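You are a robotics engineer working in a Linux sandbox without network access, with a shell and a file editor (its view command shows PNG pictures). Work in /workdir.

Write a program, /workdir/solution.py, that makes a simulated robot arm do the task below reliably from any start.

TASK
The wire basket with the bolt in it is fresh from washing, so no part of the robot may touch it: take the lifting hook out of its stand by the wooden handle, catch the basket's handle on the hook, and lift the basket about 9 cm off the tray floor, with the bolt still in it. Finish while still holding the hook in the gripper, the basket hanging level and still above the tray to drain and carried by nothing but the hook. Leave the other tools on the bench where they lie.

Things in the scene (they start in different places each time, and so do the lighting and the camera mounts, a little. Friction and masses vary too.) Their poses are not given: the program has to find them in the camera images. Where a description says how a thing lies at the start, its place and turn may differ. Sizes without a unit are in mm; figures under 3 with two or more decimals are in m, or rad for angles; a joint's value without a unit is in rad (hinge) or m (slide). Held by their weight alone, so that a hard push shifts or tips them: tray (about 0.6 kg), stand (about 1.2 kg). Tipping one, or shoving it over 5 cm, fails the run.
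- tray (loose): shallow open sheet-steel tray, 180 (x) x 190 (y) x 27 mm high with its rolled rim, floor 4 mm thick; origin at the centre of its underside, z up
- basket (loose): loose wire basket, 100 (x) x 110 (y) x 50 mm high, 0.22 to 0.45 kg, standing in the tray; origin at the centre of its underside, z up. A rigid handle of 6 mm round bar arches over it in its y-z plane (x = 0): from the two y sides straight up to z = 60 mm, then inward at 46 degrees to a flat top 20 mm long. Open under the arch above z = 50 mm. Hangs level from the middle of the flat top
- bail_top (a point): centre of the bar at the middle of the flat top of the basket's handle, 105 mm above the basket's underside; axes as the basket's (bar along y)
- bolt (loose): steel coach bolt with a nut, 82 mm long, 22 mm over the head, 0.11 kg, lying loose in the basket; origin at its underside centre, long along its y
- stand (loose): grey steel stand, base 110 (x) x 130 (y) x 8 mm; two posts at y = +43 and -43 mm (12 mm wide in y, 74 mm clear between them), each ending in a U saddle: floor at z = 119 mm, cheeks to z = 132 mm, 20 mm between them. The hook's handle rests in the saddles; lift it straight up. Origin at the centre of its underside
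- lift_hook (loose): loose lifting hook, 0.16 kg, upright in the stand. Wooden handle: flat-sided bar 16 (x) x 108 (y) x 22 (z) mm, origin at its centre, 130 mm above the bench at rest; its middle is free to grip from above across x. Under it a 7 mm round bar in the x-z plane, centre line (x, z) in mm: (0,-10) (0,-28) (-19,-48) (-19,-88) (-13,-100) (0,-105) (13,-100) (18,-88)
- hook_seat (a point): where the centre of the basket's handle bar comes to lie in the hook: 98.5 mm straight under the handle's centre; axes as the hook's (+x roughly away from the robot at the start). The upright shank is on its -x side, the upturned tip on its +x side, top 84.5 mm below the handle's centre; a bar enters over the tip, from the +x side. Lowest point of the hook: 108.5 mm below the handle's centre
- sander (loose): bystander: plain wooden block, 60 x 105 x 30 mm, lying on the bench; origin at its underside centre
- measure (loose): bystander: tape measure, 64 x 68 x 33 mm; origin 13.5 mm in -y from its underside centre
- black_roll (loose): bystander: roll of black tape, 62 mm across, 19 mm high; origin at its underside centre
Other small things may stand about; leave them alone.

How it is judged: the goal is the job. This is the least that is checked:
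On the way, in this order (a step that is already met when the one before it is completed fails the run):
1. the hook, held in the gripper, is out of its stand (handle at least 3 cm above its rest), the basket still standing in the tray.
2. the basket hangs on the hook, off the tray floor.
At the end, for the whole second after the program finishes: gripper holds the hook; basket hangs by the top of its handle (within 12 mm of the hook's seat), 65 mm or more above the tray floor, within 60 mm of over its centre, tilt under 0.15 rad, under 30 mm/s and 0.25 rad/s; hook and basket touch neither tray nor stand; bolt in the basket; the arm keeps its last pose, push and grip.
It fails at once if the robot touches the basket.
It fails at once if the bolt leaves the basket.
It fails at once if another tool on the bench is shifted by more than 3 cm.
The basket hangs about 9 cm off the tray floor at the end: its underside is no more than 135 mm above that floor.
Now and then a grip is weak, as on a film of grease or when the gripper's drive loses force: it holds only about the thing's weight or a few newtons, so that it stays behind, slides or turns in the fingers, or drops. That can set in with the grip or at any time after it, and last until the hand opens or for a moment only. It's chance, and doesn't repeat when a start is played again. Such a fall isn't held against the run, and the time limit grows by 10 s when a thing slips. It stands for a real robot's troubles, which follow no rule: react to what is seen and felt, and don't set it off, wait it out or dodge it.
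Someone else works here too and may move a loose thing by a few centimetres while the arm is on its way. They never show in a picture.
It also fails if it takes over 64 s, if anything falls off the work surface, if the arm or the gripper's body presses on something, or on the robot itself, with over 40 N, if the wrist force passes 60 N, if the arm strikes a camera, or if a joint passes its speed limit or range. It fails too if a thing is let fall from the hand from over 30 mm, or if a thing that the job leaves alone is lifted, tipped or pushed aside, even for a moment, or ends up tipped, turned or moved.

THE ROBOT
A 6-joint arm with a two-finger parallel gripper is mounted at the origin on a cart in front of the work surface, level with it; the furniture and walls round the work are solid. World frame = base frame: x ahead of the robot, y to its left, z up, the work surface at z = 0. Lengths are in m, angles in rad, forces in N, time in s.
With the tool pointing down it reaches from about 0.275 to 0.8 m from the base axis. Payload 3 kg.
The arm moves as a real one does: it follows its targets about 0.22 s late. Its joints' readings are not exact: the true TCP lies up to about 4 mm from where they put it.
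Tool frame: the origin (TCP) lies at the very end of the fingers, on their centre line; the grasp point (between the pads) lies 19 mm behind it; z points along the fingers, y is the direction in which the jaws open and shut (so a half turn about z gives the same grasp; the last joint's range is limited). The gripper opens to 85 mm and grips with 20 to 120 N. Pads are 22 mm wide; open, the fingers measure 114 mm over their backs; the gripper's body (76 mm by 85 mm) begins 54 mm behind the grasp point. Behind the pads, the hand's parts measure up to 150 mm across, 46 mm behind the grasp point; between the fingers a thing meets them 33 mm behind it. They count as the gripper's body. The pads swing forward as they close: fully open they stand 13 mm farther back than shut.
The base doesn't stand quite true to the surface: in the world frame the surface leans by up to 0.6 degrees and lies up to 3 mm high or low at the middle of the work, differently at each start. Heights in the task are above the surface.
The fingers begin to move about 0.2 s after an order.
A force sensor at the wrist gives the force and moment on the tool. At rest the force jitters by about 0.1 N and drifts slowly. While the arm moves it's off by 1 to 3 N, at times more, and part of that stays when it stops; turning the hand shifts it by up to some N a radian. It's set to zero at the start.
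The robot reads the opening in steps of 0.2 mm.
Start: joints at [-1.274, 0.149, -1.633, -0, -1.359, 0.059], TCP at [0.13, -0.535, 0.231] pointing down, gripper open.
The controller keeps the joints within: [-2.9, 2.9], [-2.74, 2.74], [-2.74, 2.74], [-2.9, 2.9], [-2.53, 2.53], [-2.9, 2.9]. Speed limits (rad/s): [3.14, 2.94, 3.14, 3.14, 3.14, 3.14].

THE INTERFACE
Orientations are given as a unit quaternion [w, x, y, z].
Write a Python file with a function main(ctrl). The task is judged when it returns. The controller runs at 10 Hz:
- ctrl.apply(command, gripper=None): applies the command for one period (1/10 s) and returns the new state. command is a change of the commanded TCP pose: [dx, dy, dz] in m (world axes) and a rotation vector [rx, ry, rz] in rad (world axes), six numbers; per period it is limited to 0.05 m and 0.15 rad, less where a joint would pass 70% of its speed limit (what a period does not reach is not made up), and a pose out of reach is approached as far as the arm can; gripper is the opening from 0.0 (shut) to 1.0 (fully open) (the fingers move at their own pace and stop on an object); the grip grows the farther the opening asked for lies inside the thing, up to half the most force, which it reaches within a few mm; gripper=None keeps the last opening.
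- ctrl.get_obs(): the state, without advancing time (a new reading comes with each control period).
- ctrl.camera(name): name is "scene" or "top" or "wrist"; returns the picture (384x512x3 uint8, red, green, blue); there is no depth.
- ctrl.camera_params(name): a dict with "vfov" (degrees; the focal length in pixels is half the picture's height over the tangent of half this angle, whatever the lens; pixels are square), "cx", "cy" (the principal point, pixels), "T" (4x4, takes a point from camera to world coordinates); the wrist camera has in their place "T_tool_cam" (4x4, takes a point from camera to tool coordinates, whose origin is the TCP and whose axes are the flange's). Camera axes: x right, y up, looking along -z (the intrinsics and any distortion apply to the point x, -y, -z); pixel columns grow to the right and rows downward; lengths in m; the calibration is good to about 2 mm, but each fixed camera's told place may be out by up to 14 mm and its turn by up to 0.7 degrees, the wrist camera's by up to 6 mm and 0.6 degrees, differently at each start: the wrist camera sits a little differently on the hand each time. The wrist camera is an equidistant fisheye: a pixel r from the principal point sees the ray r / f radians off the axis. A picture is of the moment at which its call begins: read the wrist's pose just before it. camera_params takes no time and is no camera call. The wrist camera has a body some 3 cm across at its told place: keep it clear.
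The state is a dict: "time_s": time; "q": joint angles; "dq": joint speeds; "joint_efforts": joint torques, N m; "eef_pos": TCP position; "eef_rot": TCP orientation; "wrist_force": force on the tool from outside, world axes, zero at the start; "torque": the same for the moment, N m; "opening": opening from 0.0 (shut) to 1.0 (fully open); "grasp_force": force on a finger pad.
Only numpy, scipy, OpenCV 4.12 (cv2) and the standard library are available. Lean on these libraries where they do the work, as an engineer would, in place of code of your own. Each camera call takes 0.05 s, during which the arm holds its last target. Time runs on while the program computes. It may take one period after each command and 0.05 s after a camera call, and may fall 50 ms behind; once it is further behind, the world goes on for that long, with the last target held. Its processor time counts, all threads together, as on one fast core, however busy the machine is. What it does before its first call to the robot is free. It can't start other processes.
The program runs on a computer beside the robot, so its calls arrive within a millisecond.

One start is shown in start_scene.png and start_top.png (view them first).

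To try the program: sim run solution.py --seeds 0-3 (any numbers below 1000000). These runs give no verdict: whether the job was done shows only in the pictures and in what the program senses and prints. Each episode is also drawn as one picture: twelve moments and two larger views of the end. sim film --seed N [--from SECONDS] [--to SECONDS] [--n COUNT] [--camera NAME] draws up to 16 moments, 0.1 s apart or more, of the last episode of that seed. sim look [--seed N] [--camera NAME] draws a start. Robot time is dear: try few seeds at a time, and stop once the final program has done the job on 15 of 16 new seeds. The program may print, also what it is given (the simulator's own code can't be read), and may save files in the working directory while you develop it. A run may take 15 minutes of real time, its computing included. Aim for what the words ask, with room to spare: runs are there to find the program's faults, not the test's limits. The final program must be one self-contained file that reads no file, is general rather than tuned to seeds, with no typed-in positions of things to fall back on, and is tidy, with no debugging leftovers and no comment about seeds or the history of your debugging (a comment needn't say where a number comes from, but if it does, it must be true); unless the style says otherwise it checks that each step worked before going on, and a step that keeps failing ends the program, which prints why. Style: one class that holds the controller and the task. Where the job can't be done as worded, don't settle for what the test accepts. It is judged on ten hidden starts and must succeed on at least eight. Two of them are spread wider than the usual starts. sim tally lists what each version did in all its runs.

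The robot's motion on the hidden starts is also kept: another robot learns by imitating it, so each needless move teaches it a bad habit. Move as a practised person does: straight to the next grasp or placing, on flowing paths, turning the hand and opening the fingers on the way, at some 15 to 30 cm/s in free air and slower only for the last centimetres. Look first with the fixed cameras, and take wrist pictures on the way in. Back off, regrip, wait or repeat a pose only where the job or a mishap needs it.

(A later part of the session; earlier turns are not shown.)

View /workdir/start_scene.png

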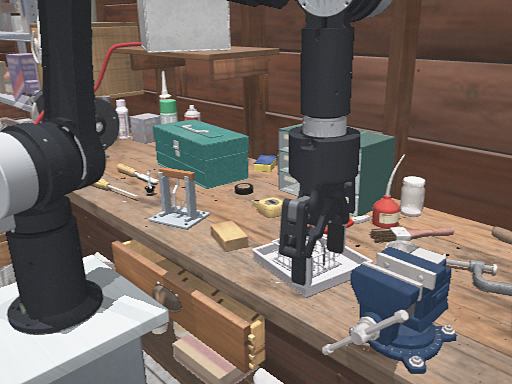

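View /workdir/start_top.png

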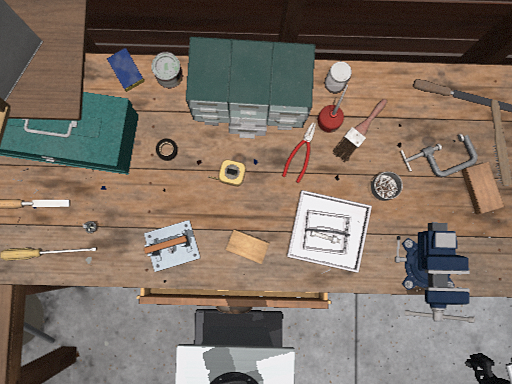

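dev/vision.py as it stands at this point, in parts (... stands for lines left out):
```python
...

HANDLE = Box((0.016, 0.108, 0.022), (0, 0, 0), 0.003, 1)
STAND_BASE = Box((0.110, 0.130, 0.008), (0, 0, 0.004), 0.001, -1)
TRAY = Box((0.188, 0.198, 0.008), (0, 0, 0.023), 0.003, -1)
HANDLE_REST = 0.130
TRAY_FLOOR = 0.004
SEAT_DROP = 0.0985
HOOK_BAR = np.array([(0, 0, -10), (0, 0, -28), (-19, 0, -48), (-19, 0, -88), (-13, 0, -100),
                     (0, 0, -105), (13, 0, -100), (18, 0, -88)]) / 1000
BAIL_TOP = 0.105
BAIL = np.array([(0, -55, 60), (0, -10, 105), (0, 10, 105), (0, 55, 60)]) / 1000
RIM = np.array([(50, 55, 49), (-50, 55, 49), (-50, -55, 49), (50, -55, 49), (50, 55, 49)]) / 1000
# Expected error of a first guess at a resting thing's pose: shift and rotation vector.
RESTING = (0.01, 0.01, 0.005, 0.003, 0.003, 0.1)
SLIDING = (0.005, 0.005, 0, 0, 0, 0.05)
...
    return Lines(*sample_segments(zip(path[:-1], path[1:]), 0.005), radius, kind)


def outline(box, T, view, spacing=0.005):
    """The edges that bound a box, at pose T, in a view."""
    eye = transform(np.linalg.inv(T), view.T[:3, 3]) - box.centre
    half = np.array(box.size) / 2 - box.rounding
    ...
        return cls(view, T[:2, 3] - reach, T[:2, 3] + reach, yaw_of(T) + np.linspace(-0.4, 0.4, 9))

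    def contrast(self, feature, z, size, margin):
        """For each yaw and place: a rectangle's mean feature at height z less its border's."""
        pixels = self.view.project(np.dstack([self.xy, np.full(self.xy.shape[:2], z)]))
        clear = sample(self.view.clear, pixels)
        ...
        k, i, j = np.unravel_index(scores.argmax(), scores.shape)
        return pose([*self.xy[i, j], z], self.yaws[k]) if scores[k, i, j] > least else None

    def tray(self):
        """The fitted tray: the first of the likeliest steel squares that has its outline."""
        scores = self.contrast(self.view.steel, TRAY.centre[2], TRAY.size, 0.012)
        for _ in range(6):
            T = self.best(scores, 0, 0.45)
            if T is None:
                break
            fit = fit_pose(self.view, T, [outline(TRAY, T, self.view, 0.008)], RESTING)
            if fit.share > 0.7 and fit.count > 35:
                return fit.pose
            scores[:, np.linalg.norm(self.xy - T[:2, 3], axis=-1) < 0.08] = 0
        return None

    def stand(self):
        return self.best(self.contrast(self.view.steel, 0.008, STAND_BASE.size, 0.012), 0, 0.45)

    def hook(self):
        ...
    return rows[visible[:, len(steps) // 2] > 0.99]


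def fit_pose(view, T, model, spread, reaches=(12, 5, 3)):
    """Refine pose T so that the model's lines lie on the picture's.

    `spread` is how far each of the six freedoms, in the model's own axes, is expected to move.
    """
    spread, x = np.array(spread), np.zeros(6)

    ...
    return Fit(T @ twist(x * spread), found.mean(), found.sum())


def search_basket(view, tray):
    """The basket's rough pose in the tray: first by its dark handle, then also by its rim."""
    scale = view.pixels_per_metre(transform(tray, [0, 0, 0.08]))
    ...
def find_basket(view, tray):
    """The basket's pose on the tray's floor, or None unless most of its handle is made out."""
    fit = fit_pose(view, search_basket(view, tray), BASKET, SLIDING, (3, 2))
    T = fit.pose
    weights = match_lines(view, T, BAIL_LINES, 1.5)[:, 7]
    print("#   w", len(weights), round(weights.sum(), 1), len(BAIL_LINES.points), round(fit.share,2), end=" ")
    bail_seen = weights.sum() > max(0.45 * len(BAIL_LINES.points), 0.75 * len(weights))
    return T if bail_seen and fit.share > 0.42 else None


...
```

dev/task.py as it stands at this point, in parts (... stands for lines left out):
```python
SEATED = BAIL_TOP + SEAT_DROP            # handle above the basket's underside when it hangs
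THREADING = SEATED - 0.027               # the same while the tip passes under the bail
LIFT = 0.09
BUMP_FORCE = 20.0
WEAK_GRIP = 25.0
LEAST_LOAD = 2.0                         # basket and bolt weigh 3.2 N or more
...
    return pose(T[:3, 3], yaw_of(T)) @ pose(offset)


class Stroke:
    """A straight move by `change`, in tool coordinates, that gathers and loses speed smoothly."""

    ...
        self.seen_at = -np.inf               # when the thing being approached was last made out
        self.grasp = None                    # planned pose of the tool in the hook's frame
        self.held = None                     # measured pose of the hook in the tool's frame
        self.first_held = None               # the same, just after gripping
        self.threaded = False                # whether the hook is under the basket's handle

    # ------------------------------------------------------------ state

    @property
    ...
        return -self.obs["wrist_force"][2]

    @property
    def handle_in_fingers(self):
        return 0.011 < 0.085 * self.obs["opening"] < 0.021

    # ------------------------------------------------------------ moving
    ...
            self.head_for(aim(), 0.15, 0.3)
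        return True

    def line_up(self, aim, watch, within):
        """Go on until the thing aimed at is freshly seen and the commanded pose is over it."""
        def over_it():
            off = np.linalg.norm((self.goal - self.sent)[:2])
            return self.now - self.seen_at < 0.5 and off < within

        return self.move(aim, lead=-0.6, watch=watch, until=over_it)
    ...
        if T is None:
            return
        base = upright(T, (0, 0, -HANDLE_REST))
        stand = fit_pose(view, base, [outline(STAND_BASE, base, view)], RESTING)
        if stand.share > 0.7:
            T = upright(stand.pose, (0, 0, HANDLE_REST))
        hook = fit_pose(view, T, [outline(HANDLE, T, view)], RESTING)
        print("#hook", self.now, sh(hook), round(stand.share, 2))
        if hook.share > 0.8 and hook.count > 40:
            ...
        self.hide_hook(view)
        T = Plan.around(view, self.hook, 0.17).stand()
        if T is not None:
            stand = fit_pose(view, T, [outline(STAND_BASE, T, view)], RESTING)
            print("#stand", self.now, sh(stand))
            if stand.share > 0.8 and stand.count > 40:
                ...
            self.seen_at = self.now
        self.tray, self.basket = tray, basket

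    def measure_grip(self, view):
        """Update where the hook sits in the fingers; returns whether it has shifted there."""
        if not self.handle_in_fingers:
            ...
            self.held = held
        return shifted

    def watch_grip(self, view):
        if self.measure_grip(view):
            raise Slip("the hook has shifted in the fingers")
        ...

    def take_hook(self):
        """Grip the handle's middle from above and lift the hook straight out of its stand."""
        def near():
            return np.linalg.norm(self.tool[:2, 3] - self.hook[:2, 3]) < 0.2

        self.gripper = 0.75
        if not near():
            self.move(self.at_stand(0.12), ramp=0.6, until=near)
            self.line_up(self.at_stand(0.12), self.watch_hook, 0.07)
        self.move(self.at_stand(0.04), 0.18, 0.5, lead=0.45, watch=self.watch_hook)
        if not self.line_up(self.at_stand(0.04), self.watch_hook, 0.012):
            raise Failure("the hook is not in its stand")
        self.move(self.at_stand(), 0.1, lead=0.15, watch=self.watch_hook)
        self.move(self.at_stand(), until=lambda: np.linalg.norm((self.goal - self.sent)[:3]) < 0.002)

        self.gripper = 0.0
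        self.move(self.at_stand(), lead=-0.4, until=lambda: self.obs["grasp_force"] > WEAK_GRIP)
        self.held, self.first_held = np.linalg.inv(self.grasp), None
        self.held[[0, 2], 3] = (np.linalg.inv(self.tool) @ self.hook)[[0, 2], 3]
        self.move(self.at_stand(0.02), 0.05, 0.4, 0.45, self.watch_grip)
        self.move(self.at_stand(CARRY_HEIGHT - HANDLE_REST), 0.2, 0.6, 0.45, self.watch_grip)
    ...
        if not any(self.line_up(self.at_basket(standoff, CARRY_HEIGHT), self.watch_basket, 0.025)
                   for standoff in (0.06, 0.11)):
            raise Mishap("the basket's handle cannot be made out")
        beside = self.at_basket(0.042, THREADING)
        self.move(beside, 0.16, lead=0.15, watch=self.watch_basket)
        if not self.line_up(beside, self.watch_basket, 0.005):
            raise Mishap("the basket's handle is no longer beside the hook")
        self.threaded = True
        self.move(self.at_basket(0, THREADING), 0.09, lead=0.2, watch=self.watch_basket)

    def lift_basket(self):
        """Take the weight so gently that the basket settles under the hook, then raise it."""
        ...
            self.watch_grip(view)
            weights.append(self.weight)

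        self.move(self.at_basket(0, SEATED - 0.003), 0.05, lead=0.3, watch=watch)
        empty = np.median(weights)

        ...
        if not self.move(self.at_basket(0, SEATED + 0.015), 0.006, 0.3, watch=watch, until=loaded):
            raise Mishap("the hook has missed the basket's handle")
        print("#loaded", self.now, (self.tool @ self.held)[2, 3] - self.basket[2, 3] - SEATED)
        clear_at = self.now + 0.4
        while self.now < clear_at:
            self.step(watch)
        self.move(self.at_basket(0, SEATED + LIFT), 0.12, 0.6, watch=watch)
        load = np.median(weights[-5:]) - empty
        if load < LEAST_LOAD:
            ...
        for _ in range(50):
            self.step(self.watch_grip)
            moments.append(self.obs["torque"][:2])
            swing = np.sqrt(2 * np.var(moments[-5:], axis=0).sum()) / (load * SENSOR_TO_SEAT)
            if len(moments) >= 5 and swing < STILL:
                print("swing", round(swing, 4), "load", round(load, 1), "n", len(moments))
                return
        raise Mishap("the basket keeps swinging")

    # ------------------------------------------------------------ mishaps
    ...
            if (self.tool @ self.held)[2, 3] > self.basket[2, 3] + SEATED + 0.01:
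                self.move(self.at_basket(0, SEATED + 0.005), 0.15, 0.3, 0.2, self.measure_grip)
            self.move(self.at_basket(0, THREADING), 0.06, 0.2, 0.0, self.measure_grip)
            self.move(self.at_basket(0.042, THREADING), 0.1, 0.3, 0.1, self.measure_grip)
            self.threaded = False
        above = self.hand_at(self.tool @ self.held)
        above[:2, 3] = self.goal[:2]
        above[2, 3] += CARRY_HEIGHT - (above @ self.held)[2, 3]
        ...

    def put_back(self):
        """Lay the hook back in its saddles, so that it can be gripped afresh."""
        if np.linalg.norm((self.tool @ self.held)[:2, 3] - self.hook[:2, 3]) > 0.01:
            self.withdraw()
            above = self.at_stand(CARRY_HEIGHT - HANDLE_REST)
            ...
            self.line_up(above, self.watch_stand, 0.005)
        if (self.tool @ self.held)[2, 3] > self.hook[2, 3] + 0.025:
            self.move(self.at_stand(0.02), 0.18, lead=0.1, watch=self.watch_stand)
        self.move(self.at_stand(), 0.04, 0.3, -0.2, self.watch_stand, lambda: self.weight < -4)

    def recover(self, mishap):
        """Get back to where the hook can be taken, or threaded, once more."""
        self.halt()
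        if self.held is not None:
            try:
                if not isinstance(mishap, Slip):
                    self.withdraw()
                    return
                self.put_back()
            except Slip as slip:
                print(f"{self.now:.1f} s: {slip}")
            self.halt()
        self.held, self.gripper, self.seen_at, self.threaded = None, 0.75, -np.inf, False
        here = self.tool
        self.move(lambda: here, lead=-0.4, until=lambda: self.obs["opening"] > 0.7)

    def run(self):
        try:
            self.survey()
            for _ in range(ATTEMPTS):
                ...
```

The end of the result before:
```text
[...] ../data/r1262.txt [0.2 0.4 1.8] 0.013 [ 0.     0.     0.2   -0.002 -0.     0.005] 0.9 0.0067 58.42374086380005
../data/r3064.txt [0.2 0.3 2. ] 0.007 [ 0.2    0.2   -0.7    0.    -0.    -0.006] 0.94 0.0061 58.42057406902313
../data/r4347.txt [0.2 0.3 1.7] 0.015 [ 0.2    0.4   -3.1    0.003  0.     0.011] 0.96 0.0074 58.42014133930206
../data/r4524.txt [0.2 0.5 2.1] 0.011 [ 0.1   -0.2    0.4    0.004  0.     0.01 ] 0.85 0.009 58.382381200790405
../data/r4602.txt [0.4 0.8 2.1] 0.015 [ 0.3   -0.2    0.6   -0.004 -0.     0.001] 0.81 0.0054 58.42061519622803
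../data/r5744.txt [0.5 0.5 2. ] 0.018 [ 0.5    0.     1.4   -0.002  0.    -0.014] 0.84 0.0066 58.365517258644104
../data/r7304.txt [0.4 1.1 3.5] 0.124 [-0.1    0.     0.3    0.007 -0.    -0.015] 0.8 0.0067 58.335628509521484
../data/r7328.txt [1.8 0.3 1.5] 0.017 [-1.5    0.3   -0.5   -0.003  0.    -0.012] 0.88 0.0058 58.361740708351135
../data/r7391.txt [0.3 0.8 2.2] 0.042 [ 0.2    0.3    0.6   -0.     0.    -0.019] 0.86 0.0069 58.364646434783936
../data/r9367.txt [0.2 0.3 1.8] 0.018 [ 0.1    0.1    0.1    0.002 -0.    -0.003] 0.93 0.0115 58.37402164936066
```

```bash
cd /workdir/dev; python3 - <<'E'
import re,glob,numpy as np,pickle
np.set_printoptions(precision=4,suppress=True)
for f in sorted(glob.glob('../data/r*.txt')):
    a=np.array([[float(x) for x in re.findall(r'-?\d+\.?\d*',l)][:9] for l in open(f) if l.startswith('#held') and 'poor' not in l])
    tl=[float(l.split()[1]) for l in open(f) if l.startswith('#loaded')][0]
    t0=[float(l.split('basket')[1].split()[0]) for l in open(f) if '#   basket' in l][-1]
    b=a[a[:,0]>t0];d=b-b[0];m=b[:,0]<tl+1
    print(f,np.linalg.norm(d[m,1:4],axis=1).max().round(1),np.abs(d[m,6]).max().round(3),np.linalg.norm(d[:,1:4],axis=1).max().round(1),np.abs(d[:,6]).max().round(3))
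E
grep '#held' ../data/r7304.txt | head -24
```

```text
../data/r0681.txt 0.7 0.016 0.8 0.018
../data/r1140.txt 0.2 0.004 0.5 0.008
../data/r1262.txt 0.4 0.009 0.5 0.009
../data/r3064.txt 0.6 0.007 0.6 0.007
../data/r4347.txt 0.4 0.005 0.6 0.005
../data/r4524.txt 0.5 0.009 0.5 0.009
../data/r4602.txt 0.8 0.016 0.8 0.017
../data/r5744.txt 1.3 0.011 1.3 0.011
../data/r7304.txt 0.3 0.006 0.3 0.006
../data/r7328.txt 1.6 0.014 1.6 0.019
../data/r7391.txt 1.1 0.01 1.1 0.01
../data/r9367.txt 0.9 0.014 0.9 0.015
#held 4.4583 [-0.1  0.   0.3] yaw 0.007 rp [-0.    -0.015] sh 0.91 n 48 [-0.67  1.14 10.34] 59.4
#held 4.6083 [0.  0.  0.4] yaw 0.006 rp [-0.    -0.012] sh 0.94 n 50 [-0.65  1.07 10.49] 59.4
#held 4.7583 [0.  0.  0.3] yaw 0.006 rp [-0.    -0.016] sh 0.94 n 50 [-0.57  1.21 10.5 ] 59.4
#held 4.9083 [0.  0.  0.2] yaw 0.006 rp [-0.    -0.016] sh 0.94 n 50 [ 0.33  0.36 -2.42] 58.3
#held 5.0583 [ 0.1 -0.   0.3] yaw 0.005 rp [-0.    -0.008] sh 0.94 n 50 [-0.36  1.42 -2.69] 58.6
#held 5.2083 [0.1 0.  0.2] yaw 0.006 rp [-0.    -0.008] sh 0.93 n 50 [ 0.69  0.09 -2.64] 58.6
#held 5.3583 [ 0.1  0.  -0.1] yaw 0.005 rp [-0.    -0.006] sh 0.92 n 49 [-0.77  0.81 -2.31] 58.6
#held 5.5083 [ 0.1  0.1 -0.6] yaw 0.006 rp [-0.    -0.017] sh 0.92 n 49 [ 0.26  0.78 -2.14] 58.6
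#held 5.6583 [ 0.   0.2 -0.2] yaw 0.007 rp [-0.   -0.01] sh 0.93 n 50 [ 0.24  1.27 -1.19] 58.6
#held 5.8083 [ 0.1  0.2 -0.3] yaw 0.006 rp [-0.    -0.006] sh 0.93 n 50 [ 0.59 -0.53 -0.07] 58.6
#held 5.9583 [ 0.   0.2 -0.4] yaw 0.006 rp [-0.    -0.007] sh 0.93 n 50 [ 0.29 -1.38 -1.08] 58.6
#held 6.1083 [ 0.2  0.2 -0.5] yaw 0.003 rp [-0.    -0.004] sh 0.92 n 49 [-0.12 -0.21 -1.92] 58.6
#held 6.2583 [ 0.2  0.2 -0.4] yaw 0.002 rp [-0.    -0.006] sh 0.94 n 50 [-0.21 -0.24 -1.51] 58.6
#held 6.4083 [ 0.1  0.1 -0.1] yaw 0.006 rp [0.    0.004] sh 0.91 n 49 [ 1.83 -0.06 -2.01] 58.6
#held 6.5583 [0.1 1.  2.8] yaw 0.004 rp [0.    0.077] sh 0.88 n 43 [ 0.99  0.58 -1.55] 58.6
#held 6.7083 [ 0.2  0.2 -0.6] yaw 0.004 rp [0.    0.001] sh 0.92 n 49 [-0.1  -0.13 -1.91] 58.6
#held 6.8583 [ 0.2  0.2 -0.7] yaw 0.002 rp [-0.    -0.007] sh 0.91 n 48 [-0.29  0.64 -1.59] 58.6
#held 7.0083 [-0.   1.1  3.8] yaw 0.009 rp [0.    0.109] sh 0.80 n 40 [ 1.65  0.04 -1.16] 58.6
#held 7.1583 [0.3 1.1 1.4] yaw -0.000 rp [-0.    0.05] sh 0.82 n 42 [-0.2  -1.19 -2.3 ] 58.6
#held 7.3083 [ 0.1  0.3 -0.5] yaw 0.004 rp [-0.    -0.002] sh 0.91 n 48 [ 2.26 -0.02 -0.55] 58.6
#held 7.4583 [ 0.2  0.1 -0.6] yaw 0.004 rp [-0.    -0.004] sh 0.94 n 51 [ 0.21  0.93 -0.61] 58.6
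#held 7.6083 [ 0.2  0.2 -0.7] yaw 0.003 rp [-0. -0.] sh 0.92 n 49 [-0.05  0.7  -0.38] 58.6
#held 7.7583 [ 0.2  0.2 -0.7] yaw 0.003 rp [-0.    -0.003] sh 0.96 n 51 [ 0.59  0.17 -1.22] 58.6
#held 7.9083 [ 0.1  0.2 -0.7] yaw 0.005 rp [-0.    -0.005] sh 0.92 n 49 [ 0.15  1.7  -1.32] 58.6
```

```bash
cd /workdir/dev; python3 - <<'E'
def rep(a,b):
    global s
    assert s.count(a)==1,(a,s.count(a))
    s=s.replace(a,b)
def between(a,b,new):
    global s
    i=s.index(a);j=s.index(b,i);s=s[:i]+new+s[j:]
s=open('vision.py').read()
between("    def tray(self)","    def stand(self)",'''    def tray(self):
        """The fitted tray: of the likeliest steel squares, the one that best shows its outline."""
        scores = self.contrast(self.view.steel, TRAY.centre[2], TRAY.size, 0.012)
        found = Fit(None, 0.62, 0)
        for _ in range(6):
            T = self.best(scores, 0, 0.42)
            if T is None or found.share > 0.85:
                break
            fit = fit_box(self.view, T, TRAY, spacing=0.008)
            if fit.share > found.share and fit.count > 35:
                found = fit
            scores[:, np.linalg.norm(self.xy - T[:2, 3], axis=-1) < 0.08] = 0
        return found.pose

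''')
rep('''def search_basket(''','''def fit_box(view, T, box, spread=RESTING, spacing=0.005):
    return fit_pose(view, T, [outline(box, T, view, spacing)], spread, (12, 5, 3))


def search_basket(''')
rep("reaches=(12, 5, 3)","reaches")
rep("view, spacing=0.005):\n    \"\"\"The edges","view, spacing):\n    \"\"\"The edges")
rep("is expected to move.\n","is expected to move;\n    `reaches` are the search distances, in pixels, of the successive rounds.\n")
rep('''    T = fit.pose
    weights = match_lines(view, T,''','''    weights = match_lines(view, fit.pose,''')
rep("return T if bail_seen","return fit.pose if bail_seen")
rep('''HANDLE_REST = 0.130
TRAY_FLOOR = 0.004
SEAT_DROP = 0.0985
''','''HANDLE_REST = 0.130
TRAY_FLOOR = 0.004
SEAT_DROP = 0.0985
# Centre lines of the hook's bar, the basket's handle (the bail) and the basket's top wire.
''')
rep("BAIL_TOP = 0.105\n","");rep("SEAT_DROP = 0.0985\n","SEAT_DROP = 0.0985\nBAIL_TOP = 0.105\n")
rep("(0, 0, 0.023), 0.003, -1)","(0, 0, 0.023), 0.003, -1)   # its rolled rim")
rep("# Expected error of a first guess at a resting thing's pose: shift and rotation vector.","\n# Expected errors (shift and rotation vector) of a first guess at the pose of a thing that rests\n# on the bench, slides on the tray's floor or sits in the fingers.")
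rep("a rectangle's mean feature at height z less its border's.","a rectangle's mean feature at height z less its border's.")
open('vision.py','w').write(s)

s=open('task.py').read()
rep("fit_pose(view, base, [outline(STAND_BASE, base, view)], RESTING)","fit_box(view, base, STAND_BASE)")
rep("fit_pose(view, T, [outline(HANDLE, T, view)], RESTING)","fit_box(view, T, HANDLE)")
rep("fit_pose(view, T, [outline(STAND_BASE, T, view)], RESTING)","fit_box(view, T, STAND_BASE)")
between("    def measure_grip","    def watch_grip",'''    def expect_grip(self, tolerance):
        """From the next wrist view on, count a shift of the hook beyond `tolerance` as a slip."""
        self.reference, self.tolerance = None, tolerance

    def measure_grip(self, view):
        """Update where the hook sits in the fingers; returns whether it has slipped there."""
        if not self.handle_in_fingers:
            raise Slip("the hook is not in the fingers")
        T = self.hook_in(view)
        fit = fit_box(view, T, HANDLE, IN_FINGERS, 0.002)
        if fit.share < 0.7:
            print("#held poor", self.now, sh(fit))
            return False
        print("#held", self.now, sh(fit._replace(pose=np.linalg.inv(T) @ fit.pose)), self.obs["wrist_force"].round(2), round(self.obs["grasp_force"], 1))
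        held = self.held @ np.linalg.inv(T) @ fit.pose
        if self.reference is None:
            self.reference = held
        if handle_shift(self.held, held) > self.tolerance:
            self.held = held
        return handle_shift(self.reference, held) > self.tolerance

''')
rep('''class Stroke:''','''def handle_shift(A, B):
    """How far the handle slides, or its ends tip, between two poses."""
    change = np.linalg.inv(A) @ B
    return max(np.linalg.norm(change[:3, 3]), abs(change[2, 1]) * HANDLE.size[1] / 2)


class Stroke:''')
rep("        self.first_held = None               # the same, just after gripping\n","        self.reference = None                # an earlier one, against which slips are judged\n        self.tolerance = SLIP_OVER_BENCH\n")
rep("        self.held, self.first_held = np.linalg.inv(self.grasp), None\n","        self.expect_grip(SLIP_OVER_BENCH)\n        # The jaws centre and square the handle; along it and in depth it stays as it was seen.\n        self.held = np.linalg.inv(self.grasp)\n")
rep("        self.threaded = True\n","        self.threaded = True\n        self.expect_grip(SLIP_OVER_TRAY)\n")
rep("SEATED - 0.003), 0.05","SEATED - 0.004), 0.05")
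between("BUMP_FORCE =","ATTEMPTS",'''STANDOFF = 0.042                         # of the hook from the bail, before threading
OPEN = 0.75
SLIP_OVER_BENCH = 0.008                  # least shift of the handle that counts as a slip
SLIP_OVER_TRAY = 0.003                   # less here, as its outline is sharper against steel
BUMP_FORCE = 20.0
WEAK_GRIP = 25.0
LEAST_LOAD = 1.8                         # basket and bolt weigh 3.2 N or more
SENSOR_TO_SEAT = 0.27
MOMENT_NOISE = 0.007
STILL = 0.014                            # swing amplitude that gives some 0.15 rad/s
''')
s=s.replace("at_basket(0.042,","at_basket(STANDOFF,").replace("self.gripper = 0.75","self.gripper = OPEN")
between("            swing = np.sqrt","        raise Mishap(\"the basket keeps",'''            variance = np.var(moments[-5:], axis=0).sum() - 2 * MOMENT_NOISE ** 2
            if len(moments) >= 5 and 2 * variance < (STILL * load * SENSOR_TO_SEAT) ** 2:
                print("#swing", np.sqrt(max(0, 2 * variance)) / load / SENSOR_TO_SEAT, "load", round(load, 1), "n", len(moments))
                return
''')
between("    def halt","    def step",'''    def halt(self, coast=False):
        """Stop where the hand is; with `coast`, rise no further but run out sideways, unjerked."""
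        self.strokes, self.goal = [], coordinates(self.tool)
        if coast:
            self.goal = np.r_[self.sent[:2], self.goal[2], self.sent[3:]]
''')
between("    def recover","    def run",'''    def recover(self, mishap):
        """Get back to where the hook can be taken, or threaded, once more."""
        slipped = isinstance(mishap, Slip)
        self.halt(coast=slipped)
        if self.held is not None:
            try:
                if not slipped:
                    self.withdraw()
                    return
                self.put_back()
            except Slip:
                self.halt()
                if self.off_stand > 0.04:
                    raise Failure("the hook has fallen outside its stand") from None
        self.held, self.gripper, self.seen_at = None, OPEN, -np.inf
        self.hold(0.8, lambda: self.obs["opening"] > 0.9 * OPEN)

''')
rep('''        if np.linalg.norm((self.tool @ self.held)[:2, 3] - self.hook[:2, 3]) > 0.01:''','''        if self.off_stand > 0.012:''')
rep('''lambda: self.weight < -4)
''','''lambda: self.weight < -4)
        print("#placed", self.now, ((self.tool @ self.held)[:3, 3] - self.hook[:3, 3]) * 1000, self.obs["wrist_force"])
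        self.halt()
''')
rep('''    @property
    def handle_in_fingers''','''    @property
    def off_stand(self):
        return np.linalg.norm(self.tool[:2, 3] - self.hook[:2, 3])

    @property
    def handle_in_fingers''')
rep('''        def near():
            return np.linalg.norm(self.tool[:2, 3] - self.hook[:2, 3]) < 0.2

''','')
rep("if not near():","if self.off_stand > 0.2:");rep("until=near)","until=lambda: self.off_stand < 0.2)")
rep('''    def line_up(''','''    def hold(self, seconds, until=lambda: False, watch=None):
        """Let the motion under way run on for a time, or until a condition is met."""
        end = self.now + seconds
        while self.now < end and not until():
            self.step(watch)

    def line_up(''')
rep('''        clear_at = self.now + 0.4
        while self.now < clear_at:
            self.step(watch)
''','''        self.hold(0.4, watch=watch)
''')
rep("self.move(self.at_stand(), until=lambda:","self.hold(0.6, lambda:")
rep("self.move(self.at_stand(), lead=-0.4, until=lambda:","self.hold(0.9, lambda:")
rep("self.now - self.seen_at < 0.5","self.now - self.seen_at < 0.7")
rep('''            self.threaded = False
        above''','''            self.threaded = False
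            self.expect_grip(SLIP_OVER_BENCH)
        above''')
open('task.py','w').write(s)

s=open('rec.py').read()
between("    class R:","    r=R()",'''    FAULT=open('/workdir/dev/faults').read().split('\\n');open('/workdir/dev/faults','w').write('\\n'.join(FAULT[1:]));F=eval(FAULT[0] or '{}');print(F)
    st={'t':None,'done':False}
    def active(t): return st['t'] is not None and not st['done'] and 'at' in F and F['at']<t-st['t']<F['at']+F.get('dur',99)
    def mod(o):
        o=dict(o)
        if F.get('fake') and active(o['time_s']): o['grasp_force']=3.
        if F.get('hide') and active(o['time_s']-.1): o['grasp_force']=58.
        return o
    if F.get('flip'): globals()['WRIST_RANGE']=0
    class R:
        def get_obs(s): return mod(ctrl.get_obs())
        def camera_params(s,n):
            p=dict(ctrl.camera_params(n))
            if n=='top' and 'shift' in F: p['T']=pose([*F['shift'],0])@p['T']
            return p
        def camera(s,n):
            o=ctrl.get_obs();i=ctrl.camera(n);log.append((n,o,i));return i
        def apply(s,c,gripper=None):
            t=ctrl.get_obs()['time_s']
            if gripper==0 and st['t'] is None: st['t']=t
            if gripper>0 and st['t'] is not None: st['done']=True
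            if 'open' in F and active(t): gripper=F['open']/85
            o=ctrl.apply(c,gripper);cmds.append((c,gripper,o));return mod(o)
''')
open('rec.py','w').write(s)
E
cat vision.py task.py rec.py > run.py
cat > faults <<'E'
dict(fake=1,at=8.0,shift=(.04,-.04))
dict(fake=1,at=2.6,shift=(-.04,.04))
dict(flip=1,open=18,at=0.5)
dict(fake=1,at=1.5,shift=(.05,.03))
E
cd ..; sim run dev/run.py --seeds 12-15 | grep -v -e printed
```

```text
seed 12: stopped at 30.43 s: the program stopped with an error, or used up its computing time (30.43 s, 0.18 s of it while the program computed)
  peaks (forces smoothed over 0.04 s; joint_speed as a share of its limit): {'wrist_N': 29.28, 'joint_speed': 0.3}
    Traceback (most recent call last):
      File "/workdir/dev/run.py", line 837, in main
        pickle.dump((P,log,cmds),open(name+'.pkl','wb'));open(name+'.txt','w').write(buf.getvalue())
        ~~~~~~~~~~~^^^^^^^^^^^^^^^^^^^^^^^^^^^^^^^^^^^^^
    OSError: [Errno 27] File too large
    {'fake': 1, 'at': 8.0, 'shift': (0.04, -0.04)}
seed 13: stopped at 21.82 s: the program stopped with an error, or used up its computing time (21.82 s, 0.17 s of it while the program computed)
  peaks (forces smoothed over 0.04 s; joint_speed as a share of its limit): {'wrist_N': 11.17, 'joint_speed': 0.3}
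    Traceback (most recent call last):
      File "/workdir/dev/run.py", line 837, in main
        pickle.dump((P,log,cmds),open(name+'.pkl','wb'));open(name+'.txt','w').write(buf.getvalue())
        ~~~~~~~~~~~^^^^^^^^^^^^^^^^^^^^^^^^^^^^^^^^^^^^^
    OSError: [Errno 27] File too large
    {'fake': 1, 'at': 2.6, 'shift': (-0.04, 0.04)}
seed 14: stopped at 22.14 s: the program stopped with an error, or used up its computing time (22.14 s, 0.19 s of it while the program computed)
  peaks (forces smoothed over 0.04 s; joint_speed as a share of its limit): {'wrist_N': 8.42, 'joint_speed': 0.24}
    Traceback (most recent call last):
      File "/workdir/dev/run.py", line 837, in main
        pickle.dump((P,log,cmds),open(name+'.pkl','wb'));open(name+'.txt','w').write(buf.getvalue())
        ~~~~~~~~~~~^^^^^^^^^^^^^^^^^^^^^^^^^^^^^^^^^^^^^
    OSError: [Errno 27] File too large
    {'fake': 1, 'at': 2.6, 'shift': (-0.04, 0.04)}
seed 15: stopped at 24.47 s: the program stopped with an error, or used up its computing time (24.47 s, 0.17 s of it while the program computed)
  peaks (forces smoothed over 0.04 s; joint_speed as a share of its limit): {'wrist_N': 15.77, 'joint_speed': 0.26}
    Traceback (most recent call last):
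      File "/workdir/dev/run.py", line 837, in main
        pickle.dump((P,log,cmds),open(name+'.pkl','wb'));open(name+'.txt','w').write(buf.getvalue())
        ~~~~~~~~~~~^^^^^^^^^^^^^^^^^^^^^^^^^^^^^^^^^^^^^
    OSError: [Errno 27] File too large
    {'flip': 1, 'open': 18, 'at': 0.5}
seed 12 drawn, picture: /workdir/pics/film_22_12.png
seed 13 drawn, picture: /workdir/pics/film_22_13.png
seed 14 drawn, picture: /workdir/pics/film_22_14.png
seed 15 drawn, picture: /workdir/pics/film_22_15.png
4 run
```

View /workdir/pics/film_22_12.png

View /workdir/pics/film_22_15.png

```bash
cd /workdir/dev; python3 - <<'E'
s=open('rec.py').read()
i=s.index("    FAULT=");j=s.index("    st=")
s=s[:i]+"    F=FAULT\n"+s[j:]
s=s.replace("    pickle.dump((P,log,cmds)","    log=[(n,o,cv2.imencode('.jpg',i,[cv2.IMWRITE_JPEG_QUALITY,97,cv2.IMWRITE_JPEG_SAMPLING_FACTOR,0x111111])[1]) for n,o,i in log]\n    pickle.dump((P,log,cmds)")
open('rec.py','w').write(s)
s=open('t5.py').read()
s=s.replace("    c=Fake(","    log=[(n,o,i if i.ndim==3 else cv2.imdecode(i,1)) for n,o,i in log]\n    c=Fake(")
open('t5.py','w').write(s)
E
cat > go.sh <<'E'
cd /workdir/dev; (cat vision.py task.py rec.py; echo "FAULT=dict($2)") > run.py; cd ..; sim run dev/run.py --seeds $1 | grep -v -e printed
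E
sh go.sh 12 "fake=1,at=8.0,shift=(.04,-.04)"; f=$(ls -t ../data/*.txt|head -1); grep -v '#   w' $f | cut -c1-125 | sed -n '40,135p'
```

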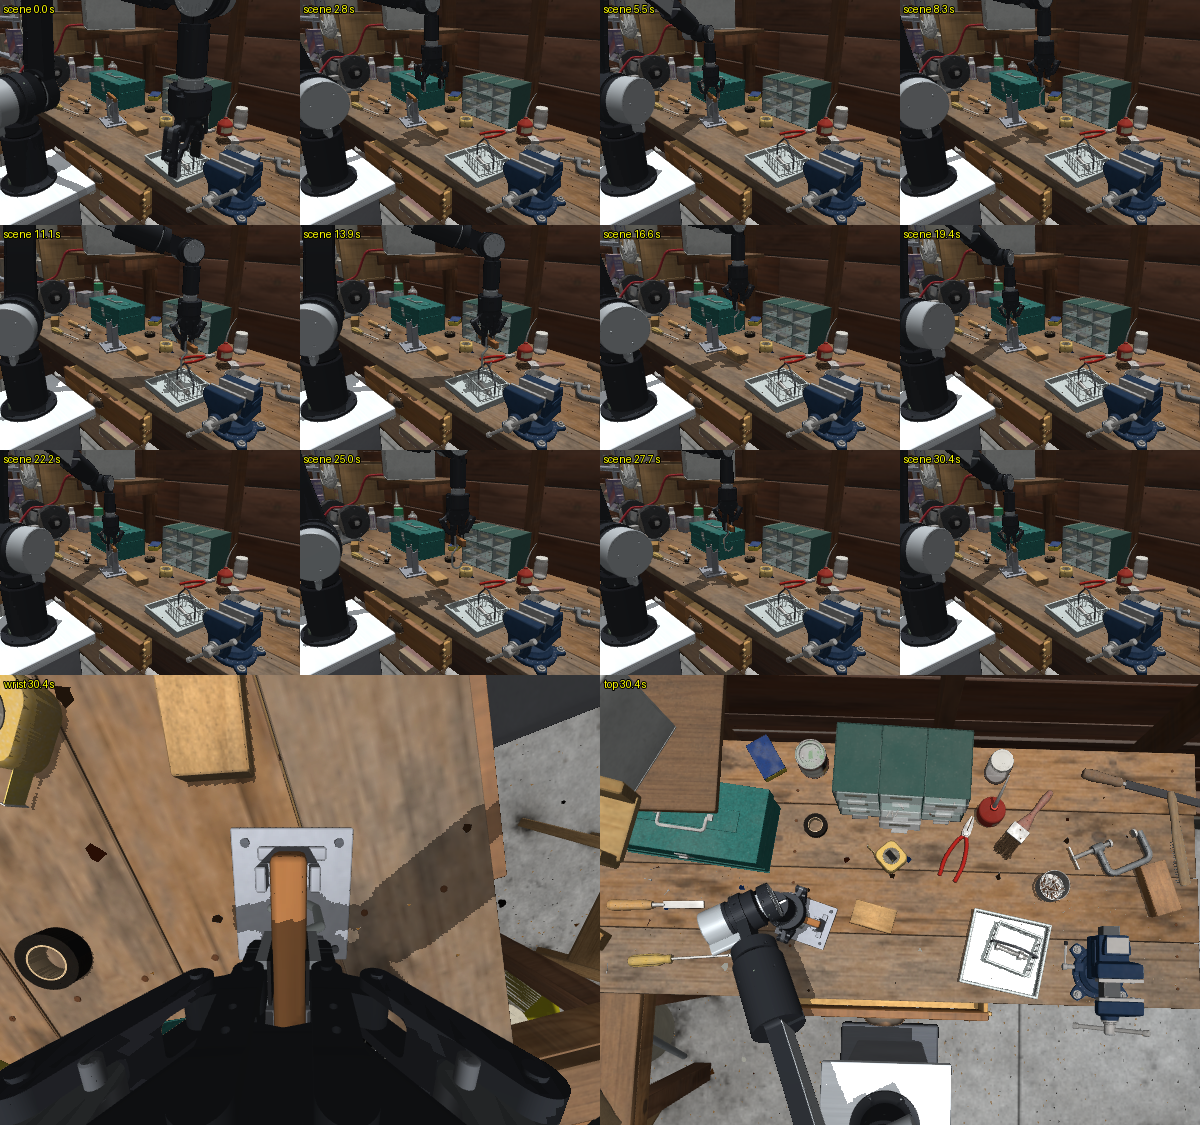

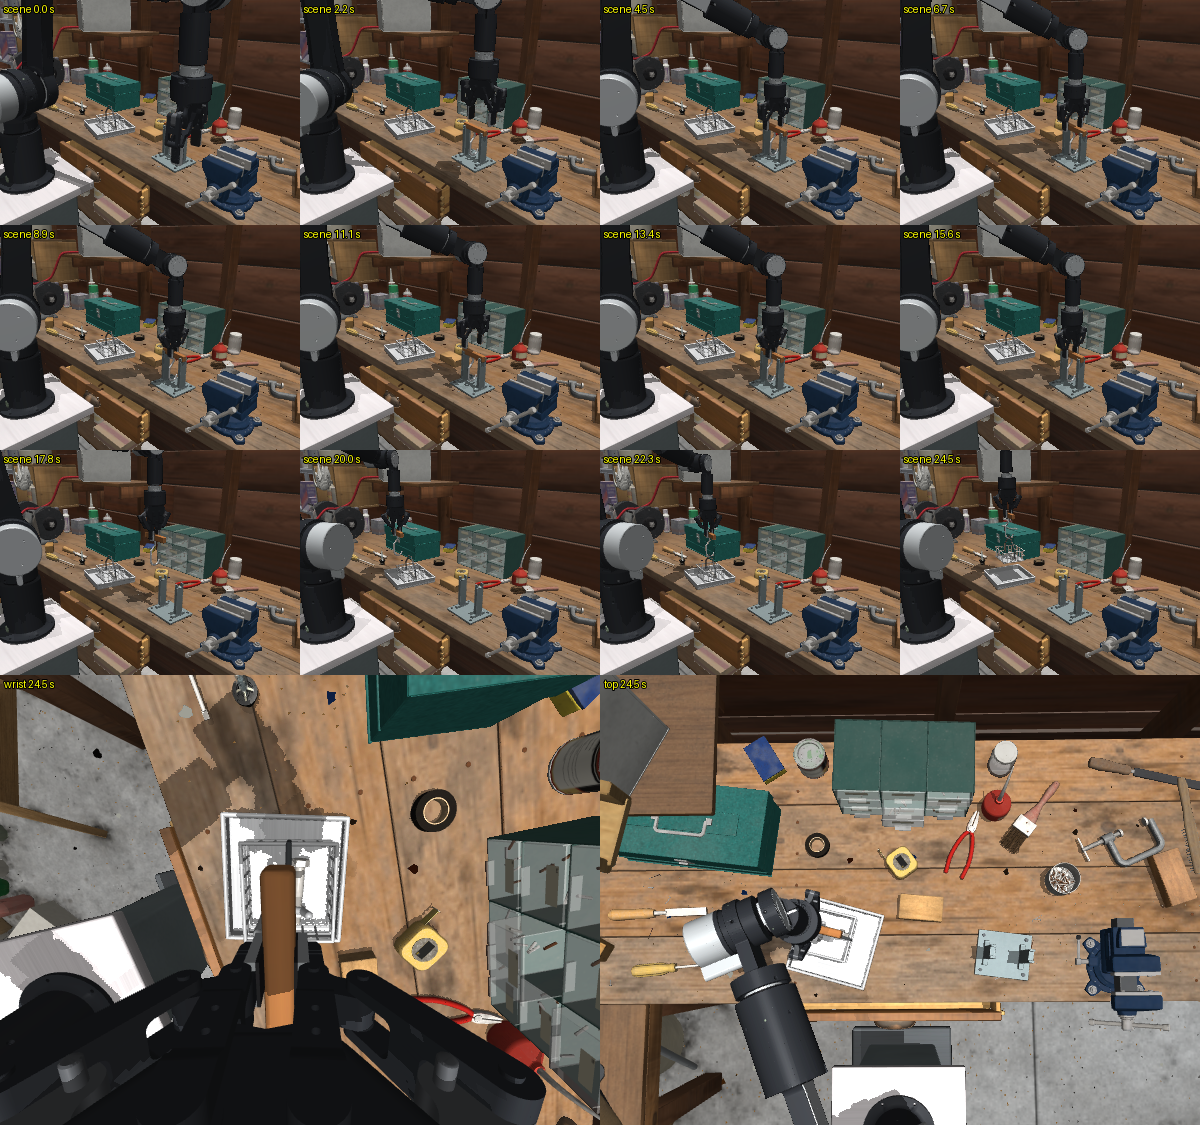

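```text
seed 12: ran (32.35 s, 0.35 s of it while the program computed)
  peaks (forces smoothed over 0.04 s; joint_speed as a share of its limit): {'wrist_N': 11.29, 'joint_speed': 0.3}
    /workdir/data/r4405 12.9 s: the grip has lost its force
    30.8 s: the basket hangs on the hook
seed 12 drawn, picture: /workdir/pics/film_23_12.png
1 run
#held 9.6167 [-0.4 -0.3  2. ] yaw -0.002 rp [ 0.    -0.005] sh 1.00 n 50 [ 0.94 -0.01 -1.72] 58.7
#held 9.7667 [-0.4 -0.3  2. ] yaw -0.002 rp [ 0.    -0.005] sh 1.00 n 50 [-0.15 -0.01 -2.35] 58.7
#held 9.9167 [-0.4 -0.3  2.1] yaw -0.002 rp [ 0.    -0.004] sh 1.00 n 50 [-0.52 -0.2  -1.2 ] 58.7
#held 10.0667 [-0.3 -0.3  2.1] yaw -0.003 rp [ 0.    -0.009] sh 1.00 n 50 [-1.23 -0.4  -2.11] 58.7
#held 10.2167 [-0.4 -0.3  2. ] yaw -0.002 rp [ 0.    -0.013] sh 1.00 n 49 [-0.14 -0.05 -2.12] 58.7
#held 10.3667 [-0.3 -0.4  2.4] yaw -0.003 rp [ 0.    -0.003] sh 1.00 n 50 [-0.34  0.02 -1.49] 58.7
#held 10.5167 [-0.3 -0.3  1.8] yaw -0.002 rp [ 0.    -0.005] sh 1.00 n 50 [-0.45  0.19 -1.55] 58.7
#held 10.6667 [-0.4 -0.3  1.7] yaw -0.002 rp [ 0.    -0.012] sh 1.00 n 50 [-0.27  0.14 -1.5 ] 58.7
#held 10.8167 [-0.4 -0.3  2.1] yaw -0.003 rp [ 0.    -0.008] sh 1.00 n 50 [ 0.09 -0.25 -1.47] 58.7
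#held 10.9667 [-0.4 -0.3  2.1] yaw -0.002 rp [ 0.    -0.006] sh 1.00 n 50 [-0.15  0.32 -1.43] 58.7
#held 11.1167 [-0.4 -0.3  2.1] yaw -0.003 rp [ 0.    -0.005] sh 1.00 n 50 [ 0.21  0.01 -1.54] 58.7
#held 11.2667 [-0.3 -0.3  2.2] yaw -0.003 rp [ 0.    -0.003] sh 1.00 n 50 [-0.49  0.37 -1.44] 58.7
#held 11.4167 [-0.3 -0.3  1.9] yaw -0.003 rp [ 0.    -0.008] sh 1.00 n 50 [-0.37  0.23 -1.62] 58.7
#held 11.5667 [-0.4 -0.3  2.1] yaw -0.002 rp [ 0.    -0.006] sh 1.00 n 50 [-0.11  0.11 -1.27] 58.7
#held 11.7167 [-0.3 -0.3  2.2] yaw -0.003 rp [ 0.    -0.004] sh 0.98 n 49 [-0.25  0.51 -1.33] 58.7
#held 11.8667 [-0.4 -0.3  1.9] yaw -0.002 rp [ 0.    -0.007] sh 1.00 n 50 [-0.54  0.36 -4.06] 58.4
#loaded 11.8667 -0.0006370688876126129
#held 12.0167 [-0.4 -0.4  2. ] yaw -0.003 rp [ 0.    -0.007] sh 1.00 n 50 [ 0.13  0.05 -5.32] 58.4
#held 12.1667 [-0.4 -0.3  1.9] yaw -0.002 rp [ 0.    -0.008] sh 1.00 n 50 [ 0.04  0.17 -5.28] 58.4
#held 12.3167 [-0.3 -0.3  1.9] yaw -0.003 rp [ 0.    -0.007] sh 1.00 n 50 [-0.22  0.05 -5.31] 58.4
#held 12.4667 [-0.3 -0.3  1.7] yaw -0.003 rp [ 0.   -0.01] sh 1.00 n 50 [-0.32  0.38 -5.39] 58.4
#held 12.6167 [-0.3 -0.3  1.9] yaw -0.004 rp [ 0.    -0.008] sh 1.00 n 50 [-0.37  0.54 -5.71] 58.4
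#held 12.7667 [-0.3 -0.3  1.8] yaw -0.003 rp [ 0.    -0.009] sh 1.00 n 50 [-0.37  0.53 -5.54] 58.4
#held 12.9167 [-0.3 -0.3  1.9] yaw -0.003 rp [ 0.    -0.005] sh 1.00 n 50 [-0.07  0.13 -5.41] 3.0
12.9 s: the grip has lost its force
#held 13.0667 [-0.3 -0.3  2. ] yaw -0.003 rp [ 0.    -0.004] sh 1.00 n 50 [ 0.17  0.32 -3.54] 3.0
#held 13.2167 [-0.3 -0.3  1.8] yaw -0.003 rp [ 0.    -0.009] sh 1.00 n 50 [-0.15 -0.23 -4.04] 3.0
#held 13.3667 [-0.3 -0.3  2. ] yaw -0.003 rp [ 0.    -0.007] sh 1.00 n 50 [ 0.41  0.76 -5.66] 3.0
#held 13.5167 [-0.3 -0.3  1.6] yaw -0.002 rp [ 0.    -0.009] sh 1.00 n 50 [-0.14 -0.58 -5.5 ] 3.0
#held 13.6667 [-0.3 -0.3  1.9] yaw -0.003 rp [ 0.    -0.006] sh 1.00 n 50 [-1.2   0.3  -2.45] 3.0
#held 13.8167 [-0.3 -0.3  1.9] yaw -0.004 rp [ 0.    -0.006] sh 1.00 n 50 [-0.12 -0.04 -0.85] 3.0
#held 13.9667 [-0.3 -0.3  1.7] yaw -0.003 rp [ 0.    -0.012] sh 1.00 n 50 [ 0.18  0.08 -1.81] 3.0
#held 14.1167 [-0.3 -0.3  2.1] yaw -0.004 rp [ 0.    -0.005] sh 1.00 n 50 [ 0.33  0.25 -1.39] 3.0
#held 14.2667 [-0.4 -0.3  1.8] yaw -0.002 rp [ 0.    -0.011] sh 1.00 n 50 [ 0.25 -0.56 -0.8 ] 3.0
#held 14.4167 [-0.4 -0.3  1.8] yaw -0.001 rp [ 0.    -0.009] sh 1.00 n 50 [ 0.01 -0.58 -2.16] 3.0
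#held 14.5667 [-0.4 -0.3  2.1] yaw -0.003 rp [ 0.    -0.005] sh 1.00 n 50 [ 0.54  0.35 -1.78] 3.0
#held 14.7167 [-0.4 -0.4  2.4] yaw -0.001 rp [ 0.    -0.002] sh 1.00 n 50 [-0.65  1.07 -1.78] 3.0
#held 14.8667 [-0.4 -0.4  2.5] yaw -0.002 rp [-0.     0.003] sh 1.00 n 49 [-1.06  0.41 -1.75] 3.0
#held 15.0167 [-0.3 -0.4  2.2] yaw -0.002 rp [ 0.    -0.002] sh 1.00 n 50 [-0.55 -0.46 -4.1 ] 3.0
#held 15.1667 [-0.3 -0.3  2.1] yaw -0.003 rp [ 0.    -0.005] sh 1.00 n 50 [-1.7   1.28 -2.32] 3.0
#held 15.3167 [-0.4 -0.4  2.3] yaw -0.002 rp [ 0.    -0.001] sh 1.00 n 50 [ 0.84  0.25 -1.44] 3.0
#held 15.4667 [-0.3 -0.3  2.3] yaw -0.003 rp [ 0.    -0.008] sh 1.00 n 50 [-0.38  0.01 -0.89] 3.0
#held 15.6167 [-0.4 -0.3  1.9] yaw -0.002 rp [ 0.    -0.013] sh 1.00 n 49 [-0.76 -0.69 -1.76] 3.0
#held 15.7667 [-0.4 -0.3  2. ] yaw -0.001 rp [ 0.    -0.005] sh 0.98 n 49 [-1.08  0.11 -3.02] 3.0
#held 15.9167 [-0.3 -0.3  2.3] yaw -0.003 rp [ 0.    -0.007] sh 1.00 n 50 [-0.33 -0.1  -1.18] 3.0
#held 16.0667 [-0.3 -0.3  1.8] yaw -0.004 rp [ 0.    -0.011] sh 0.98 n 49 [-0.23 -0.12 -1.43] 3.0
#held 16.2167 [-0.3 -0.3  2. ] yaw -0.003 rp [ 0.    -0.015] sh 1.00 n 50 [-0.18 -0.21  0.05] 3.0
#held 16.3667 [-0.4 -0.3  1.7] yaw -0.000 rp [ 0.    -0.018] sh 0.96 n 49 [-0.14  0.21 -1.68] 3.0
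#held 16.5167 [-0.3 -0.4  2. ] yaw -0.003 rp [ 0.    -0.009] sh 0.98 n 49 [-0.6   0.14 -2.15] 3.0
#held 16.6667 [-0.3 -0.2  1.8] yaw -0.003 rp [ 0.    -0.005] sh 1.00 n 50 [-0.15  0.33 -2.31] 3.0
#held 16.8167 [-0.4 -0.3  1.7] yaw -0.001 rp [ 0.    -0.012] sh 0.94 n 47 [-1.22  0.13 -0.54] 3.0
#held 16.9667 [-0.4 -0.3  2.1] yaw -0.001 rp [ 0.    -0.013] sh 1.00 n 50 [-1.01 -0.11 -0.47] 3.0
#held 17.1167 [-0.4 -0.3  2.2] yaw -0.001 rp [ 0.    -0.007] sh 1.00 n 50 [-0.45 -0.02 -1.65] 3.0
#held 17.2667 [-0.4 -0.3  1.9] yaw -0.002 rp [ 0.   -0.01] sh 0.96 n 48 [ 0.28  0.1  -2.22] 3.0
#held 17.4167 [-0.3 -0.1  1.4] yaw -0.002 rp [ 0.    -0.015] sh 0.90 n 43 [-1.1   0.65 -1.33] 3.0
#held 17.5667 [-0.4 -0.4  2.5] yaw -0.002 rp [ 0.    -0.004] sh 1.00 n 50 [ 0.35  0.96 -1.27] 3.0
#stand 17.5667 [493.3 213.6  -2.3] yaw -0.308 rp [ 0.    -0.001] sh 1.00 n 83
#held 17.7167 [-0.4 -0.3  2.1] yaw -0.002 rp [ 0.    -0.013] sh 1.00 n 49 [-0.53 -0.47 -1.42] 3.0
#stand 17.7167 [493.3 213.4  -2.2] yaw -0.309 rp [ 0.    -0.001] sh 1.00 n 86
#held 17.8667 [-0.3 -0.3  1.8] yaw -0.003 rp [ 0.    -0.014] sh 1.00 n 50 [-1.19 -0.13 -1.26] 3.0
#stand 17.8667 [493.2 213.3  -2. ] yaw -0.308 rp [ 0. -0.] sh 1.00 n 79
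#held 18.0167 [-0.4 -0.3  2.3] yaw -0.002 rp [ 0.    -0.008] sh 1.00 n 50 [ 0.47 -0.01 -0.02] 3.0
#stand 18.0167 [493.2 213.3  -2. ] yaw -0.308 rp [ 0. -0.] sh 1.00 n 79
#held 18.1667 [-0.4 -0.3  2.4] yaw -0.002 rp [ 0.    -0.005] sh 1.00 n 50 [ 0.15 -0.84 -1.44] 3.0
#stand 18.1667 [493.2 213.4  -2.1] yaw -0.308 rp [ 0.    -0.001] sh 1.00 n 79
#held 18.3167 [-0.4 -0.3  2.1] yaw -0.002 rp [ 0.    -0.009] sh 1.00 n 50 [ 0.01  0.33 -1.31] 3.0
#stand 18.3167 [493.  213.4  -2.2] yaw -0.307 rp [ 0.    -0.001] sh 1.00 n 80
#held 18.4667 [-0.4 -0.4  2.2] yaw -0.003 rp [ 0.    -0.006] sh 1.00 n 50 [ 0.    0.56 -1.59] 3.0
#stand 18.4667 [492.8 213.5  -2.5] yaw -0.307 rp [ 0.    -0.001] sh 1.00 n 78
#held 18.6167 [-0.4 -0.3  2.1] yaw -0.002 rp [ 0.    -0.009] sh 1.00 n 50 [-0.87 -0.55 -1.96] 3.0
#stand 18.6167 [492.7 213.6  -2.4] yaw -0.306 rp [-0. -0.] sh 1.00 n 71
#held 18.7667 [-0.3 -0.5  2.6] yaw -0.003 rp [-0.     0.004] sh 0.98 n 49 [-0.34  0.39 -1.27] 3.0
#stand 18.7667 [492.6 213.7  -2.3] yaw -0.307 rp [-0. -0.] sh 1.00 n 68
#held 18.9167 [-0.4 -0.4  2.5] yaw -0.002 rp [-0.     0.004] sh 1.00 n 49 [-0.28 -0.14 -0.69] 3.0
#stand 18.9167 [492.5 213.7  -2.4] yaw -0.307 rp [-0. -0.] sh 1.00 n 66
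#held 19.0667 [-0.4 -0.4  2.2] yaw -0.002 rp [-0.     0.002] sh 1.00 n 50 [-0.23  0.09 -1.35] 3.0
#stand 19.0667 [492.5 213.7  -2.3] yaw -0.307 rp [-0. -0.] sh 1.00 n 64
#held 19.2167 [-0.4 -0.4  2.4] yaw -0.002 rp [-0.     0.003] sh 1.00 n 50 [-0.47  0.92 -1.02] 3.0
#stand 19.2167 [492.5 213.8  -2.4] yaw -0.308 rp [-0. -0.] sh 1.00 n 64
#held 19.3667 [-0.4 -0.5  2.9] yaw -0.002 rp [-0.  0.] sh 1.00 n 50 [-0.1   0.3  -1.45] 3.0
#stand 19.3667 [492.5 213.7  -2.4] yaw -0.307 rp [-0. -0.] sh 1.00 n 62
#held 19.5167 [-0.4 -0.5  2.9] yaw -0.001 rp [ 0.    -0.003] sh 1.00 n 50 [-0.32  0.22 -1.41] 3.0
#stand 19.5167 [492.5 213.8  -2.4] yaw -0.307 rp [-0. -0.] sh 1.00 n 62
#placed 19.5167 [ 0.1643 -0.3321  1.1865] [-0.3182  0.2213 -1.4086]
#hook 20.1667 [490.3 213.7 130.6] yaw -0.307 rp [0. 0.] sh 1.00 n 41 0.91
#hook 20.3167 [490.3 213.6 130.7] yaw -0.306 rp [0. 0.] sh 1.00 n 41 0.92
#hook 20.4667 [490.3 213.7 130.4] yaw -0.306 rp [0. 0.] sh 1.00 n 41 0.92
#hook 20.6167 [490.5 213.7 128.6] yaw -0.306 rp [0. 0.] sh 1.00 n 41 0.91
#hook 20.7667 [490.6 213.7 128.7] yaw -0.307 rp [0. 0.] sh 0.96 n 44 0.92
#hook 20.9167 [490.6 213.7 128.9] yaw -0.307 rp [0. 0.] sh 0.92 n 46 0.92
#held 21.7667 [-0.4 -0.1  1.3] yaw -0.003 rp [-0.     0.008] sh 1.00 n 50 [-1.18 -0.23 11.51] 60.1
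#held 21.9167 [-0.3 -0.   1.3] yaw -0.003 rp [-0.     0.007] sh 1.00 n 50 [-1.04 -0.06 11.49] 60.1
#held 22.0667 [-0.4 -0.1  1.3] yaw -0.003 rp [-0.     0.006] sh 1.00 n 50 [-1.08 -0.19 11.48] 60.1
#held 22.2167 [-0.4 -0.1  1.3] yaw -0.003 rp [-0.     0.008] sh 1.00 n 50 [-0.23  0.46 -1.38] 58.4
#held 22.3667 [-0.4 -0.1  1.2] yaw -0.002 rp [-0.     0.013] sh 1.00 n 50 [-0.72  0.07 -1.72] 58.6
#held 22.5167 [-0.4 -0.1  1.1] yaw -0.002 rp [-0.     0.013] sh 1.00 n 50 [-0.33 -0.25 -2.7 ] 58.6
```

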